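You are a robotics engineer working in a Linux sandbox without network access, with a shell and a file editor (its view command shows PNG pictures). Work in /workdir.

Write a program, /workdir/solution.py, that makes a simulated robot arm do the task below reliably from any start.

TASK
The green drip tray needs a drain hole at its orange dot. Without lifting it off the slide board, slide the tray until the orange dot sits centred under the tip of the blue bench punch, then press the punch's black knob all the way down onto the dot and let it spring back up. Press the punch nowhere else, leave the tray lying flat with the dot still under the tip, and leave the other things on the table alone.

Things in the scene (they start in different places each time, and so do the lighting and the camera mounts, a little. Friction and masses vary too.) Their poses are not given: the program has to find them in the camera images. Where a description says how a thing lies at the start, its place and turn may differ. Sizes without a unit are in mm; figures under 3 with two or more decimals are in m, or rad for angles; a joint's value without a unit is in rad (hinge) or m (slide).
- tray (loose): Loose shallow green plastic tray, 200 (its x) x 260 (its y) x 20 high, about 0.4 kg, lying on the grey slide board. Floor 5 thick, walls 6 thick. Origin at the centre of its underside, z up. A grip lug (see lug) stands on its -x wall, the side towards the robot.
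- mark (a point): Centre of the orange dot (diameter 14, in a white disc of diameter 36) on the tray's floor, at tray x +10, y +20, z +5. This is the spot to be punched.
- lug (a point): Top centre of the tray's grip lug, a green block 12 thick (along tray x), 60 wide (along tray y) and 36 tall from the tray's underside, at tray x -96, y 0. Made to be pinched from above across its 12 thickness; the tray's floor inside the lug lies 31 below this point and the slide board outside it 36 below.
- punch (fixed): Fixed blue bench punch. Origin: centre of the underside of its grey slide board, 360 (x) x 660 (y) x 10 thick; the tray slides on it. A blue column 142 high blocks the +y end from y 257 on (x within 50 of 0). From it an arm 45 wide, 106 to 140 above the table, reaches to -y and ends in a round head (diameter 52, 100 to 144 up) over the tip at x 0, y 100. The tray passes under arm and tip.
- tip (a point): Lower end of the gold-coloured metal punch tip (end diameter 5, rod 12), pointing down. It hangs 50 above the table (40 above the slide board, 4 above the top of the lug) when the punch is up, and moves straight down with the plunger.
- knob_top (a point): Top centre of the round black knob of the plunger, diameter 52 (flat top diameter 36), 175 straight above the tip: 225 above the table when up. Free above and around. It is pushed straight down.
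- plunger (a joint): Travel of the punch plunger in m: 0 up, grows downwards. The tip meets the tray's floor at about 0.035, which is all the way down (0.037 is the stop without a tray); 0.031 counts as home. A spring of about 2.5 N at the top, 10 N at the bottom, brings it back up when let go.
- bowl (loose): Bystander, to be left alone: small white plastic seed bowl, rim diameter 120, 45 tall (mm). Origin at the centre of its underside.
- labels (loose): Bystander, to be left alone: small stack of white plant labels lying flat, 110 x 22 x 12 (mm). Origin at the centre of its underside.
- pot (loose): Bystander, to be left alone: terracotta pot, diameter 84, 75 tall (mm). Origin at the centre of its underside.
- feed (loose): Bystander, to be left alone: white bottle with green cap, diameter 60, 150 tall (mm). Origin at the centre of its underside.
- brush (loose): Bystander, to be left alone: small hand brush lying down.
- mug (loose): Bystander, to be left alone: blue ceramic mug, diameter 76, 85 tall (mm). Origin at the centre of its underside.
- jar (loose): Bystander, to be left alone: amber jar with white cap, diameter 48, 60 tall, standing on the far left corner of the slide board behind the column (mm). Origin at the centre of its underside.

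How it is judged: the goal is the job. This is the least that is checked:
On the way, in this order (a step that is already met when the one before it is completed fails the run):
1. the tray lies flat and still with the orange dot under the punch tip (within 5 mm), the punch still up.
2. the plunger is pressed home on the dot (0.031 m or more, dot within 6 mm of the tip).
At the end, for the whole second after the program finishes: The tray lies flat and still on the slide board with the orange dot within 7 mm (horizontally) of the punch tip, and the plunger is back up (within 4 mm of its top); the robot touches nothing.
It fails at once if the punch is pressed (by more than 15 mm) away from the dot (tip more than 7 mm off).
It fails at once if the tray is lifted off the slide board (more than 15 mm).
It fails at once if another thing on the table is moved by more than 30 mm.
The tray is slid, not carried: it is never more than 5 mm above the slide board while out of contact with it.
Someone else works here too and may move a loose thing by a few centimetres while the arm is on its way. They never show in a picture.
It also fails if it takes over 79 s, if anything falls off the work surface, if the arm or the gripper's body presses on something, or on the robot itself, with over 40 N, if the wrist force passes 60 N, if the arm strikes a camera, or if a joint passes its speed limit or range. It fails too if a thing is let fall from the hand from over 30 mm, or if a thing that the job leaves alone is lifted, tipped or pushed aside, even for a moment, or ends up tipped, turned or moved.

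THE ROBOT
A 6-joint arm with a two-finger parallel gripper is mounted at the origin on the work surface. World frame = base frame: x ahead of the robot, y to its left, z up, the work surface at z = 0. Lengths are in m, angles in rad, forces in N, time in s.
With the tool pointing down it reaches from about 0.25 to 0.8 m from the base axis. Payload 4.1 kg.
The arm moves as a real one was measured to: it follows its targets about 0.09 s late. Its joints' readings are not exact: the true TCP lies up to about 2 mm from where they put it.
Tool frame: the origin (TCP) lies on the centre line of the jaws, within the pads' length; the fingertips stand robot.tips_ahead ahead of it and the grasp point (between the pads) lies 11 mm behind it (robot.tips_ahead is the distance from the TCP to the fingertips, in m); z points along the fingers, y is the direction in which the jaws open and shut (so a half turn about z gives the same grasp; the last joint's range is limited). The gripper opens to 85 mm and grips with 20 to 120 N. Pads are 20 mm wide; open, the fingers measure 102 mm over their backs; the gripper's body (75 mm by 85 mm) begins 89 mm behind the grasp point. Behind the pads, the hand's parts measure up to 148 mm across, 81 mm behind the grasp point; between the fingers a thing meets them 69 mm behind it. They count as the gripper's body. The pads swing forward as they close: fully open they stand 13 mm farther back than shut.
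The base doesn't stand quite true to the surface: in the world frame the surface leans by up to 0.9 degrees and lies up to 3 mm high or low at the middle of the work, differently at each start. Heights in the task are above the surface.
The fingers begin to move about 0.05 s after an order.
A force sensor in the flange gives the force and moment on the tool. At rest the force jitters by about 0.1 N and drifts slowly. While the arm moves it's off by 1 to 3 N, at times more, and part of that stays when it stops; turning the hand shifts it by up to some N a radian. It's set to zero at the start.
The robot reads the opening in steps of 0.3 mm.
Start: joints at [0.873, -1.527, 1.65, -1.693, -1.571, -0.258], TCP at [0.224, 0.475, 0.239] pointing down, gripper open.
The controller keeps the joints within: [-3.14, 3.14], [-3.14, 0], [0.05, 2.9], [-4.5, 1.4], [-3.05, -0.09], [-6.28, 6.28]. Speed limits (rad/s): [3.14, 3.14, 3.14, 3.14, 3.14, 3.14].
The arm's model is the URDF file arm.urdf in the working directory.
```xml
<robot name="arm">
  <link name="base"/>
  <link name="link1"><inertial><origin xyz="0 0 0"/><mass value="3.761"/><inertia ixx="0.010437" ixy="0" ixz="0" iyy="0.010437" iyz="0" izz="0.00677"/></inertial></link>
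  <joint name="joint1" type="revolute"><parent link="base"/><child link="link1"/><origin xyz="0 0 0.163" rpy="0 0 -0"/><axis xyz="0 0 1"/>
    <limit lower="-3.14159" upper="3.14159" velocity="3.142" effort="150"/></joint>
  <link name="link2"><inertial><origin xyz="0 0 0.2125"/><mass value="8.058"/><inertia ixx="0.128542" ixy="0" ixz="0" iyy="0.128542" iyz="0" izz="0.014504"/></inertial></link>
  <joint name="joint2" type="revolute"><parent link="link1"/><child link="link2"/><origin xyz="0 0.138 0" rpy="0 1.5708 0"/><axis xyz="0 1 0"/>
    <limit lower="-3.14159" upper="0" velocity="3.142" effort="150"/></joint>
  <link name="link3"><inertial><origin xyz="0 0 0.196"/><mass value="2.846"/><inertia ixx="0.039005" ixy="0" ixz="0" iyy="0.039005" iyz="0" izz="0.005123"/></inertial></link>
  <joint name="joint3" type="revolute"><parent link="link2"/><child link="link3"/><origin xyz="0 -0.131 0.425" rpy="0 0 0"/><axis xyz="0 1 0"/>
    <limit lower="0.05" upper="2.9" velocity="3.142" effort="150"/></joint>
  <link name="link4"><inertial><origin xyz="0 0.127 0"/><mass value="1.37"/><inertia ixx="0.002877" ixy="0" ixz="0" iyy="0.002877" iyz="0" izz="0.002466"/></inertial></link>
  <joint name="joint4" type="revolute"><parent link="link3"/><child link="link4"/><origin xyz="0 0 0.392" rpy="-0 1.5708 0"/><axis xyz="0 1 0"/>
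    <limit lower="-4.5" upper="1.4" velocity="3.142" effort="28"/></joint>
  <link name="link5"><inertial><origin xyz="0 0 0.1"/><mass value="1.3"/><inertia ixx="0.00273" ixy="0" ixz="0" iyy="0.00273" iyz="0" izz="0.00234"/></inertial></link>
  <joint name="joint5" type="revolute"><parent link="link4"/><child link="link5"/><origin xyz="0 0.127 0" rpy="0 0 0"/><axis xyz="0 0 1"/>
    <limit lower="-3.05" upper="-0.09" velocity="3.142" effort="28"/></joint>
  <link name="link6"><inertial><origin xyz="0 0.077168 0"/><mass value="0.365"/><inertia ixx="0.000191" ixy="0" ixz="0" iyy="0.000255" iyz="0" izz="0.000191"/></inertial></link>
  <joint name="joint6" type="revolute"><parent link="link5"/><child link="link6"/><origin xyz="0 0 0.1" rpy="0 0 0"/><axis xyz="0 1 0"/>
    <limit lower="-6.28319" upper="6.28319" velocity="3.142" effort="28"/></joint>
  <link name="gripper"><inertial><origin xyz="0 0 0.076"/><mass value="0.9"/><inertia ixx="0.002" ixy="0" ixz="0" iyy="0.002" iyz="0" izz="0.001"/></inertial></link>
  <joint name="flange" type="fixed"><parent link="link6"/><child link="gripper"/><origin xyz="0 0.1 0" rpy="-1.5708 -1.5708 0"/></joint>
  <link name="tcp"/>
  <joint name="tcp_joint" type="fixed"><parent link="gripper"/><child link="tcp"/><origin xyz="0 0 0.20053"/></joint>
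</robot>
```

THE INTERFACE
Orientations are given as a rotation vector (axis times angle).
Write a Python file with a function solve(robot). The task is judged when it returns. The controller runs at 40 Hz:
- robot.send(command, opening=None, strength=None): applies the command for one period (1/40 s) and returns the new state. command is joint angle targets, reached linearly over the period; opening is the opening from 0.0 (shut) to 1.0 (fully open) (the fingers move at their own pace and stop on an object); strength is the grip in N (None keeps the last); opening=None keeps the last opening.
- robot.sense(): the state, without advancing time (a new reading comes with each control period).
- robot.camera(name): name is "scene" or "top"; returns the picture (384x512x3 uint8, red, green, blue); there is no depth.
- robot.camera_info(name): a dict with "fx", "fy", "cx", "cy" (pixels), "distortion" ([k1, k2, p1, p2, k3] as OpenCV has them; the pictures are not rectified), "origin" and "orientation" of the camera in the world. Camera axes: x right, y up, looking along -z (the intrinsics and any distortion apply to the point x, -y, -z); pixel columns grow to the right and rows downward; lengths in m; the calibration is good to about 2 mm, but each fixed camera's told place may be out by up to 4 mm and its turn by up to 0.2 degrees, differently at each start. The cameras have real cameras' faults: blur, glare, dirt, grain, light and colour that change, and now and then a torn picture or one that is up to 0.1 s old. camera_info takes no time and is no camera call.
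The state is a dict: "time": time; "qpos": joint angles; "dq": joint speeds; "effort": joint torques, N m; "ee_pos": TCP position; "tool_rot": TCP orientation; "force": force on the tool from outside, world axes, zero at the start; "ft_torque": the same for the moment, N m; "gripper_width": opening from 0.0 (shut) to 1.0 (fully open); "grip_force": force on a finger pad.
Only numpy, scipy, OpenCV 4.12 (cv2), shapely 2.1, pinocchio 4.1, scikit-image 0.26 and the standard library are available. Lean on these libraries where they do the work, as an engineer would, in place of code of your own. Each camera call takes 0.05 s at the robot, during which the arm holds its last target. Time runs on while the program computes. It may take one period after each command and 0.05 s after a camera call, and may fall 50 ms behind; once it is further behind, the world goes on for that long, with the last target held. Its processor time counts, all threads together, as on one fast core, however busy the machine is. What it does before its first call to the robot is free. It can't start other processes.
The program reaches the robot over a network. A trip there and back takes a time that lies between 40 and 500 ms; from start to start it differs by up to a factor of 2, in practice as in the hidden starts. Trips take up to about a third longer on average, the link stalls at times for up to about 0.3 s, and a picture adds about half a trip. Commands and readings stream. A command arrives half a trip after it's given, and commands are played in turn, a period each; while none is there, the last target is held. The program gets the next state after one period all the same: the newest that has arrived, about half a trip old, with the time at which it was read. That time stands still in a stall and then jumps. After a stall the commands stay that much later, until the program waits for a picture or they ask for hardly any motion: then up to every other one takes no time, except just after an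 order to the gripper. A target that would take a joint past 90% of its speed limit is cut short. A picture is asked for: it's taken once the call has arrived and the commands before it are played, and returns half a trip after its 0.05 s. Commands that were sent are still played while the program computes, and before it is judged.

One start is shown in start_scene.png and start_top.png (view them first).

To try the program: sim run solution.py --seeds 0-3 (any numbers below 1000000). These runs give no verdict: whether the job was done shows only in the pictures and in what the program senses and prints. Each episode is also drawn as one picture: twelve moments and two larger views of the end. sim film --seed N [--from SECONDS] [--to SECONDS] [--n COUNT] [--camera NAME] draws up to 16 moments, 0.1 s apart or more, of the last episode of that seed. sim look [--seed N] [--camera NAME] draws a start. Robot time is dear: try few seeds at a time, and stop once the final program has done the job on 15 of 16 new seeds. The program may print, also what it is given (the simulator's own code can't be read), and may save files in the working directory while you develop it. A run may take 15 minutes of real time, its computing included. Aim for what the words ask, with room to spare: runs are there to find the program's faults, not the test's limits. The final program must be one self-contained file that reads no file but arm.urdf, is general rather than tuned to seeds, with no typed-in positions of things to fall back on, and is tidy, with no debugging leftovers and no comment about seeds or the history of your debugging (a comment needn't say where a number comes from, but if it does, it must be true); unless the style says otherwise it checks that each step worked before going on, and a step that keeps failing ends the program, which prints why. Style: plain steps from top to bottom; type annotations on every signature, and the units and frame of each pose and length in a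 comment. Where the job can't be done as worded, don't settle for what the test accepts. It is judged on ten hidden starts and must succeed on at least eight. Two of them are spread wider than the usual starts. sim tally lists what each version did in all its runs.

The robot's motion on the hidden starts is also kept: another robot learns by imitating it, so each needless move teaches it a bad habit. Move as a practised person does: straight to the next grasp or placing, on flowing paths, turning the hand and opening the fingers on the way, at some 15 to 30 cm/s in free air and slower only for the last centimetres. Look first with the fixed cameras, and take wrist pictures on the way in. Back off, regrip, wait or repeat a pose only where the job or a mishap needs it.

View /workdir/start_scene.png

View /workdir/start_top.png

```bash
cd /workdir; ls -la; sim --help; cat arm.urdf | head -50; nproc
```

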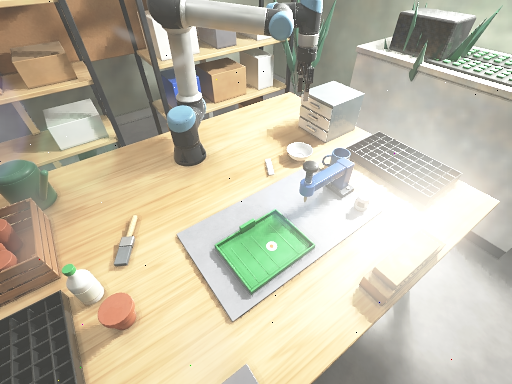

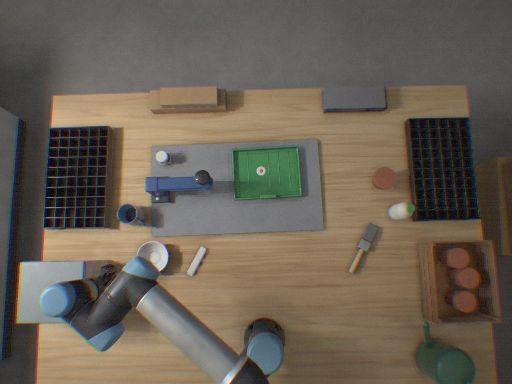

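```text
total 568
drwxr-xr-x  3 agent agent   4096 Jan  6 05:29 .
drwxr-xr-x 23 root  root    4096 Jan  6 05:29 ..
-rw-r--r--  1 agent agent   2854 Jan  1  1970 arm.urdf
drwxr-xr-x  2 agent agent   4096 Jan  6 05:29 pics
-rw-r--r--  1 agent agent 267371 Jan  1  1970 start_scene.png
-rw-r--r--  1 agent agent 292109 Jan  1  1970 start_top.png
usage: sim [-h] {run,look,film,tally} ...

positional arguments:
  {run,look,film,tally}

options:
  -h, --help            show this help message and exit
<robot name="arm">
  <link name="base"/>
  <link name="link1"><inertial><origin xyz="0 0 0"/><mass value="3.761"/><inertia ixx="0.010437" ixy="0" ixz="0" iyy="0.010437" iyz="0" izz="0.00677"/></inertial></link>
  <joint name="joint1" type="revolute"><parent link="base"/><child link="link1"/><origin xyz="0 0 0.163" rpy="0 0 -0"/><axis xyz="0 0 1"/>
    <limit lower="-3.14159" upper="3.14159" velocity="3.142" effort="150"/></joint>
  <link name="link2"><inertial><origin xyz="0 0 0.2125"/><mass value="8.058"/><inertia ixx="0.128542" ixy="0" ixz="0" iyy="0.128542" iyz="0" izz="0.014504"/></inertial></link>
  <joint name="joint2" type="revolute"><parent link="link1"/><child link="link2"/><origin xyz="0 0.138 0" rpy="0 1.5708 0"/><axis xyz="0 1 0"/>
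    <limit lower="-3.14159" upper="0" velocity="3.142" effort="150"/></joint>
  <link name="link3"><inertial><origin xyz="0 0 0.196"/><mass value="2.846"/><inertia ixx="0.039005" ixy="0" ixz="0" iyy="0.039005" iyz="0" izz="0.005123"/></inertial></link>
  <joint name="joint3" type="revolute"><parent link="link2"/><child link="link3"/><origin xyz="0 -0.131 0.425" rpy="0 0 0"/><axis xyz="0 1 0"/>
    <limit lower="0.05" upper="2.9" velocity="3.142" effort="150"/></joint>
  <link name="link4"><inertial><origin xyz="0 0.127 0"/><mass value="1.37"/><inertia ixx="0.002877" ixy="0" ixz="0" iyy="0.002877" iyz="0" izz="0.002466"/></inertial></link>
  <joint name="joint4" type="revolute"><parent link="link3"/><child link="link4"/><origin xyz="0 0 0.392" rpy="-0 1.5708 0"/><axis xyz="0 1 0"/>
    <limit lower="-4.5" upper="1.4" velocity="3.142" effort="28"/></joint>
  <link name="link5"><inertial><origin xyz="0 0 0.1"/><mass value="1.3"/><inertia ixx="0.00273" ixy="0" ixz="0" iyy="0.00273" iyz="0" izz="0.00234"/></inertial></link>
  <joint name="joint5" type="revolute"><parent link="link4"/><child link="link5"/><origin xyz="0 0.127 0" rpy="0 0 0"/><axis xyz="0 0 1"/>
    <limit lower="-3.05" upper="-0.09" velocity="3.142" effort="28"/></joint>
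  <link name="link6"><inertial><origin xyz="0 0.077168 0"/><mass value="0.365"/><inertia ixx="0.000191" ixy="0" ixz="0" iyy="0.000255" iyz="0" izz="0.000191"/></inertial></link>
  <joint name="joint6" type="revolute"><parent link="link5"/><child link="link6"/><origin xyz="0 0 0.1" rpy="0 0 0"/><axis xyz="0 1 0"/>
    <limit lower="-6.28319" upper="6.28319" velocity="3.142" effort="28"/></joint>
  <link name="gripper"><inertial><origin xyz="0 0 0.076"/><mass value="0.9"/><inertia ixx="0.002" ixy="0" ixz="0" iyy="0.002" iyz="0" izz="0.001"/></inertial></link>
  <joint name="flange" type="fixed"><parent link="link6"/><child link="gripper"/><origin xyz="0 0.1 0" rpy="-1.5708 -1.5708 0"/></joint>
  <link name="tcp"/>
  <joint name="tcp_joint" type="fixed"><parent link="gripper"/><child link="tcp"/><origin xyz="0 0 0.20053"/></joint>
</robot>4
```

```bash
cd /workdir; ls -la pics; for c in run look film tally; do sim $c --help; done; python3 -c "import matplotlib; print('mpl')"; python3 --version
```

```bash
cd /workdir; for s in 1 2 3 4 5 6; do sim look --seed $s; done; ls -la pics
```

```text
total 8
drwxr-xr-x 2 agent agent 4096 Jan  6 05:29 .
drwxr-xr-x 3 agent agent 4096 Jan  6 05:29 ..
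usage: sim run [-h] [--seeds SEEDS] [--film] program

positional arguments:
  program

options:
  -h, --help     show this help message and exit
  --seeds SEEDS
  --film
usage: sim look [-h] [--seed SEED] [--camera CAMERA]

options:
  -h, --help       show this help message and exit
  --seed SEED
  --camera CAMERA
usage: sim film [-h] [--seed SEED] [--from START] [--to STOP] [--n N]
                [--camera CAMERA]

options:
  -h, --help       show this help message and exit
  --seed SEED
  --from START
  --to STOP
  --n N
  --camera CAMERA
usage: sim tally [-h] [program]

positional arguments:
  program

options:
  -h, --help  show this help message and exit
Python 3.13.15
Traceback (most recent call last):
  File "<string>", line 1, in <module>
    import matplotlib; print('mpl')
    ^^^^^^^^^^^^^^^^^
ModuleNotFoundError: No module named 'matplotlib'
```

```text
picture: /workdir/pics/look_1.png
picture: /workdir/pics/look_2.png
picture: /workdir/pics/look_3.png
picture: /workdir/pics/look_4.png
picture: /workdir/pics/look_5.png
picture: /workdir/pics/look_6.png
total 1912
drwxr-xr-x 2 agent agent   4096 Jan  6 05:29 .
drwxr-xr-x 3 agent agent   4096 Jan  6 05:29 ..
-rw-r--r-- 1 agent agent 285514 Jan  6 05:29 look_1.png
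-rw-r--r-- 1 agent agent 278407 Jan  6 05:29 look_2.png
-rw-r--r-- 1 agent agent 287359 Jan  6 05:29 look_3.png
-rw-r--r-- 1 agent agent 276863 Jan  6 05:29 look_4.png
-rw-r--r-- 1 agent agent 422754 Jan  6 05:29 look_5.png
-rw-r--r-- 1 agent agent 388196 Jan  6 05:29 look_6.png
```

```bash
cd /workdir; mkdir -p dev; for s in 1 2 3 4 5 6; do cp pics/look_$s.png dev/s_$s.png; sim look --seed $s --camera top;  done; ls pics; python3 -c "
import cv2,numpy as np,glob
for f in sorted(glob.glob('pics/*')): print(f,cv2.imread(f).shape)"
```

```text
picture: /workdir/pics/look_7.png
picture: /workdir/pics/look_8.png
picture: /workdir/pics/look_9.png
picture: /workdir/pics/look_10.png
picture: /workdir/pics/look_11.png
picture: /workdir/pics/look_12.png
look_1.png
look_10.png
look_11.png
look_12.png
look_2.png
look_3.png
look_4.png
look_5.png
look_6.png
look_7.png
look_8.png
look_9.png
pics/look_1.png (384, 512, 3)
pics/look_10.png (384, 512, 3)
pics/look_11.png (384, 512, 3)
pics/look_12.png (384, 512, 3)
pics/look_2.png (384, 512, 3)
pics/look_3.png (384, 512, 3)
pics/look_4.png (384, 512, 3)
pics/look_5.png (384, 512, 3)
pics/look_6.png (384, 512, 3)
pics/look_7.png (384, 512, 3)
pics/look_8.png (384, 512, 3)
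pics/look_9.png (384, 512, 3)
```

```bash
cd /workdir; python3 -c "
import cv2,numpy as np,glob
I=[cv2.imread(f'pics/look_{i}.png') for i in range(1,13)]
cv2.imwrite('dev/m.png',np.vstack([np.hstack(I[i:i+3]) for i in range(0,12,3)]))"
```

View /workdir/dev/m.png

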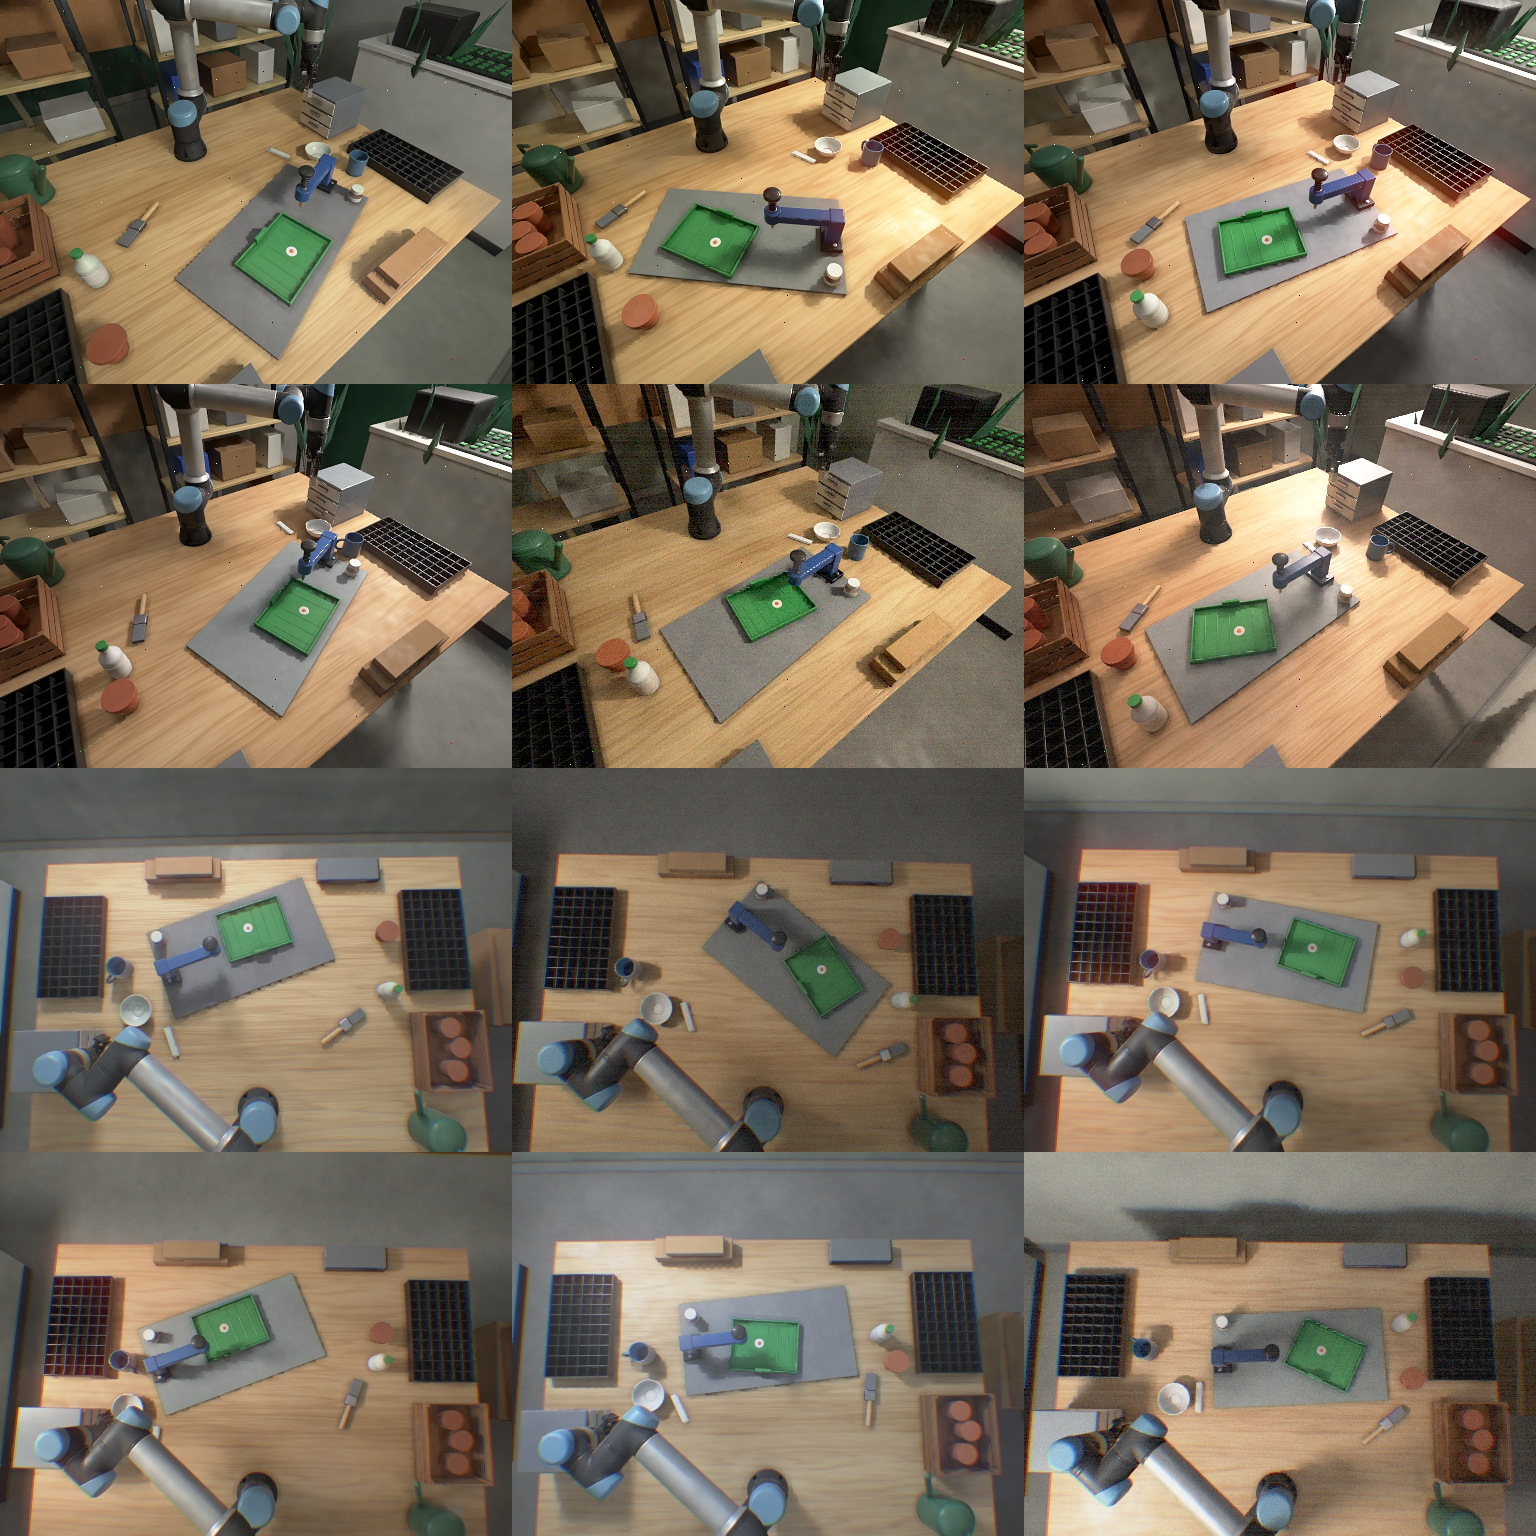

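```bash
cd /workdir; cat > dev/cap.py <<'E'
import numpy as np, pickle, time
def solve(robot):
    s=robot.sense(); print(s, robot.tips_ahead)
    d={'info':{c:robot.camera_info(c) for c in('scene','top')},'scene':[],'top':[]}
    print(d['info'])
    for i in range(3):
        for c in('scene','top'):
            d[c].append(robot.camera(c)); print(c,robot.sense()['time'])
    k=int(abs(d['info']['top']['origin'][0])*1e7)%100000
    pickle.dump(d,open(f'dev/cap_{k}.pkl','wb')); print('saved',k)
E
sim run dev/cap.py --seeds 1-6; ls dev
```

```text
seed 1: ran (3.72 s)
  peaks (forces smoothed over 0.04 s; joint_speed as a share of its limit): {'wrist_N': 0.02, 'joint_speed': 0.0}
  printed:
    {'time': 0.0, 'qpos': array([ 0.872904, -1.527096,  1.649604, -1.693212, -1.570788, -0.258084]), 'dq': array([-2.34677069e-05,  1.68004802e-04, -8.93715464e-04, -3.37855541e-04,
            5.87681409e-04,  2.57730222e-04]), 'effort': array([-3.68172878e-01, -2.44928465e+01, -2.30038551e+01, -2.53525385e+00,
           -6.21595708e-03,  4.44148759e-03]), 'ee_pos': array([0.22351409, 0.47503363, 0.23915592]), 'tool_rot': array([ 2.65250519e+00,  1.68335823e+00, -1.42184708e-04]), 'force': array([0., 0., 0.]), 'ft_torque': array([0.01438834, 0.00959168, 0.00542169]), 'grip_force': 0.0, 'gripper_width': 1.0010772833723653} 0.008
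    {'scene': {'fx': 264.21333333333337, 'fy': 264.21333333333337, 'cx': 255.5, 'cy': 191.5, 'distortion': array([-0.0033,  0.0014,  0.    ,  0.    ,  0.    ]), 'origin': array([ 0.99948105, -0.33429389,  0.73420126]), 'orientation': array([0.73018905, 0.37862788, 0.90114937])}, 'top': {'fx': 370.49066666666664, 'fy': 370.3306666666667, 'cx': 255.6653333333333, 'cy': 195.94799999999998, 'distortion': array([-7.390e-03, -5.318e-02, -5.800e-04,  2.000e-05,  3.621e-02]), 'origin': array([0.32877669, 0.00582536, 1.43870558]), 'orientation': array([ 0.11346672, -0.11269398, -1.58800399])}}
    scene 0.2833
    top 0.6167
    scene 0.9833
    top 1.4667
    scene 1.8917
    top 2.3
    saved 87766
seed 2: ran (3.15 s)
  peaks (forces smoothed over 0.04 s; joint_speed as a share of its limit): {'wrist_N': 0.03, 'joint_speed': 0.0}
  printed:
    {'time': 0.0, 'qpos': array([ 0.872928, -1.527084,  1.649616, -1.6932  , -1.570812, -0.258072]), 'dq': array([-0.00035124, -0.00044423,  0.00094521,  0.000568  ,  0.00058357,
           -0.0006277 ]), 'effort': array([ 3.56387385e-02, -2.52461397e+01, -2.29312954e+01, -2.50548075e+00,
           -3.94701563e-03, -3.45632954e-03]), 'ee_pos': array([0.2235038 , 0.47502909, 0.23914276]), 'tool_rot': array([ 2.65246658e+00,  1.68335605e+00, -1.84671210e-04]), 'force': array([0., 0., 0.]), 'ft_torque': array([-0.00022088,  0.00209031,  0.00157629]), 'grip_force': 0.0, 'gripper_width': 1.0010772833723653} 0.008
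    {'scene': {'fx': 264.21333333333337, 'fy': 264.21333333333337, 'cx': 255.5, 'cy': 191.5, 'distortion': array([-0.0033,  0.0014,  0.    ,  0.    ,  0.    ]), 'origin': array([ 1.00633562, -0.31629602,  0.76174123]), 'orientation': array([0.67699106, 0.37901839, 0.95383833])}, 'top': {'fx': 370.49066666666664, 'fy': 370.3306666666667, 'cx': 255.6653333333333, 'cy': 195.94799999999998, 'distortion': array([-7.390e-03, -5.318e-02, -5.800e-04,  2.000e-05,  3.621e-02]), 'origin': array([0.3167911 , 0.00757789, 1.43859269]), 'orientation': array([ 0.1102754 , -0.13129803, -1.5515443 ])}}
    scene 0.2667
    top 0.5583
    scene 0.825
    top 1.15
    scene 1.4417
    top 1.7667
    saved 67910
seed 3: ran (3.36 s)
  peaks (forces smoothed over 0.04 s; joint_speed as a share of its limit): {'wrist_N': 0.03, 'joint_speed': 0.0}
  printed:
    {'time': 0.0, 'qpos': array([ 0.872916, -1.527096,  1.649592, -1.6932  , -1.570764, -0.258096]), 'dq': array([-5.75828979e-04,  2.63077571e-04,  4.23484060e-04,  5.22949970e-04,
           -7.50100019e-05, -4.46074869e-04]), 'effort': array([ 4.15314170e-01, -2.53839308e+01, -2.29173511e+01, -2.49424846e+00,
            2.07756156e-02, -6.97175670e-04]), 'ee_pos': array([0.22350323, 0.47504139, 0.23916058]), 'tool_rot': array([-2.65249945e+00, -1.68339923e+00,  1.53592887e-04]), 'force': array([0., 0., 0.]), 'ft_torque': array([-0.01132714,  0.00177414,  0.00863497]), 'grip_force': 0.0, 'gripper_width': 1.0010772833723653} 0.008
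    {'scene': {'fx': 264.21333333333337, 'fy': 264.21333333333337, 'cx': 255.5, 'cy': 191.5, 'distortion': array([-0.0033,  0.0014,  0.    ,  0.    ,  0.    ]), 'origin': array([ 0.99550686, -0.32755898,  0.76899924]), 'orientation': array([0.67841504, 0.35924004, 0.9483484 ])}, 'top': {'fx': 370.49066666666664, 'fy': 370.3306666666667, 'cx': 255.6653333333333, 'cy': 195.94799999999998, 'distortion': array([-7.390e-03, -5.318e-02, -5.800e-04,  2.000e-05,  3.621e-02]), 'origin': array([ 3.12435117e-01, -5.79243093e-04,  1.43577317e+00]), 'orientation': array([ 0.11939363, -0.09980755, -1.54547416])}}
    scene 0.25
    top 0.5583
    scene 0.9583
    top 1.275
    scene 1.6
    top 1.9583
    saved 24351
seed 4: ran (3.27 s)
  peaks (forces smoothed over 0.04 s; joint_speed as a share of its limit): {'wrist_N': 0.03, 'joint_speed': 0.0}
  printed:
    {'time': 0.0, 'qpos': array([ 0.872904, -1.527084,  1.649616, -1.693176, -1.570788, -0.258096]), 'dq': array([-4.10674775e-04,  1.06311202e-04, -2.48139471e-04, -9.07815232e-05,
           -3.70396478e-04,  2.18819835e-04]), 'effort': array([-2.57286024e-01, -2.45394101e+01, -2.30052669e+01, -2.53282860e+00,
           -8.91407459e-03, -2.62798904e-03]), 'ee_pos': array([0.22350504, 0.47502283, 0.23914036]), 'tool_rot': array([ 2.65247976e+00,  1.68336441e+00, -2.32012643e-04]), 'force': array([0., 0., 0.]), 'ft_torque': array([ 0.00200935, -0.00375815,  0.01758629]), 'grip_force': 0.0, 'gripper_width': 1.0010772833723653} 0.008
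    {'scene': {'fx': 264.21333333333337, 'fy': 264.21333333333337, 'cx': 255.5, 'cy': 191.5, 'distortion': array([-0.0033,  0.0014,  0.    ,  0.    ,  0.    ]), 'origin': array([ 1.011441  , -0.29653732,  0.7627448 ]), 'orientation': array([0.70738956, 0.40416082, 0.94346965])}, 'top': {'fx': 370.49066666666664, 'fy': 370.3306666666667, 'cx': 255.6653333333333, 'cy': 195.94799999999998, 'distortion': array([-7.390e-03, -5.318e-02, -5.800e-04,  2.000e-05,  3.621e-02]), 'origin': array([ 0.32428133, -0.00434997,  1.4454467 ]), 'orientation': array([ 0.12495917, -0.10892608, -1.55520368])}}
    scene 0.2417
    top 0.575
    scene 0.875
    top 1.175
    scene 1.5333
    top 1.8667
    saved 42813
seed 5: ran (4.38 s)
  peaks (forces smoothed over 0.04 s; joint_speed as a share of its limit): {'wrist_N': 0.03, 'joint_speed': 0.0}
  printed:
    {'time': 0.0, 'qpos': array([ 0.872916, -1.527108,  1.649604, -1.693224, -1.570788, -0.258132]), 'dq': array([ 2.95736285e-04,  1.01253293e-03, -2.86036070e-04, -1.25303609e-03,
            7.59353236e-05, -4.77987053e-04]), 'effort': array([-5.91402626e-02, -2.52590549e+01, -2.29364614e+01, -2.50102329e+00,
           -1.59483565e-02,  2.17578682e-03]), 'ee_pos': array([0.22351012, 0.47503837, 0.23916321]), 'tool_rot': array([ 2.65246082e+00,  1.68344169e+00, -1.06253747e-04]), 'force': array([0., 0., 0.]), 'ft_torque': array([-0.01692488, -0.00595267, -0.00144393]), 'grip_force': 0.0, 'gripper_width': 1.0010772833723653} 0.008
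    {'scene': {'fx': 264.21333333333337, 'fy': 264.21333333333337, 'cx': 255.5, 'cy': 191.5, 'distortion': array([-0.0033,  0.0014,  0.    ,  0.    ,  0.    ]), 'origin': array([ 0.99398985, -0.33617228,  0.75794629]), 'orientation': array([0.71006469, 0.35064563, 0.93907218])}, 'top': {'fx': 370.49066666666664, 'fy': 370.3306666666667, 'cx': 255.6653333333333, 'cy': 195.94799999999998, 'distortion': array([-7.390e-03, -5.318e-02, -5.800e-04,  2.000e-05,  3.621e-02]), 'origin': array([ 3.20224695e-01, -1.26045520e-03,  1.42708526e+00]), 'orientation': array([ 0.1108245 , -0.11546827, -1.58243354])}}
    scene 0.475
    top 0.975
    scene 1.425
    top 1.9
    scene 2.4
    top 2.9167
    saved 2246
seed 6: ran (4.03 s)
  peaks (forces smoothed over 0.04 s; joint_speed as a share of its limit): {'wrist_N': 0.02, 'joint_speed': 0.0}
  printed:
    {'time': 0.0, 'qpos': array([ 0.87288 , -1.527108,  1.649604, -1.693212, -1.570824, -0.258072]), 'dq': array([-4.01086701e-04,  5.88424310e-04,  6.57468506e-04, -8.60350393e-04,
           -5.18214182e-07,  5.03732567e-04]), 'effort': array([-3.31698709e-01, -2.46548108e+01, -2.29914225e+01, -2.52358068e+00,
           -7.97777883e-03,  2.14583180e-03]), 'ee_pos': array([0.22353319, 0.47502061, 0.23916201]), 'tool_rot': array([ 2.65250959e+00,  1.68329404e+00, -1.07107343e-04]), 'force': array([0., 0., 0.]), 'ft_torque': array([ 0.00209338, -0.0113264 ,  0.00780997]), 'grip_force': 0.0, 'gripper_width': 1.0010772833723653} 0.008
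    {'scene': {'fx': 264.21333333333337, 'fy': 264.21333333333337, 'cx': 255.5, 'cy': 191.5, 'distortion': array([-0.0033,  0.0014,  0.    ,  0.    ,  0.    ]), 'origin': array([ 0.99780752, -0.32238793,  0.76576253]), 'orientation': array([0.70360327, 0.37117321, 0.917074  ])}, 'top': {'fx': 370.49066666666664, 'fy': 370.3306666666667, 'cx': 255.6653333333333, 'cy': 195.94799999999998, 'distortion': array([-7.390e-03, -5.318e-02, -5.800e-04,  2.000e-05,  3.621e-02]), 'origin': array([ 0.3631754 , -0.01309136,  1.43281556]), 'orientation': array([ 0.09693186, -0.09531714, -1.556797  ])}}
    scene 0.275
    top 0.7583
    scene 1.2917
    top 1.7417
    scene 2.1667
    top 2.6
    saved 31754
6 run
cap.py
cap_2246.pkl
cap_24351.pkl
cap_31754.pkl
cap_42813.pkl
cap_67910.pkl
cap_87766.pkl
m.png
s_1.png
s_2.png
s_3.png
s_4.png
s_5.png
s_6.png
```

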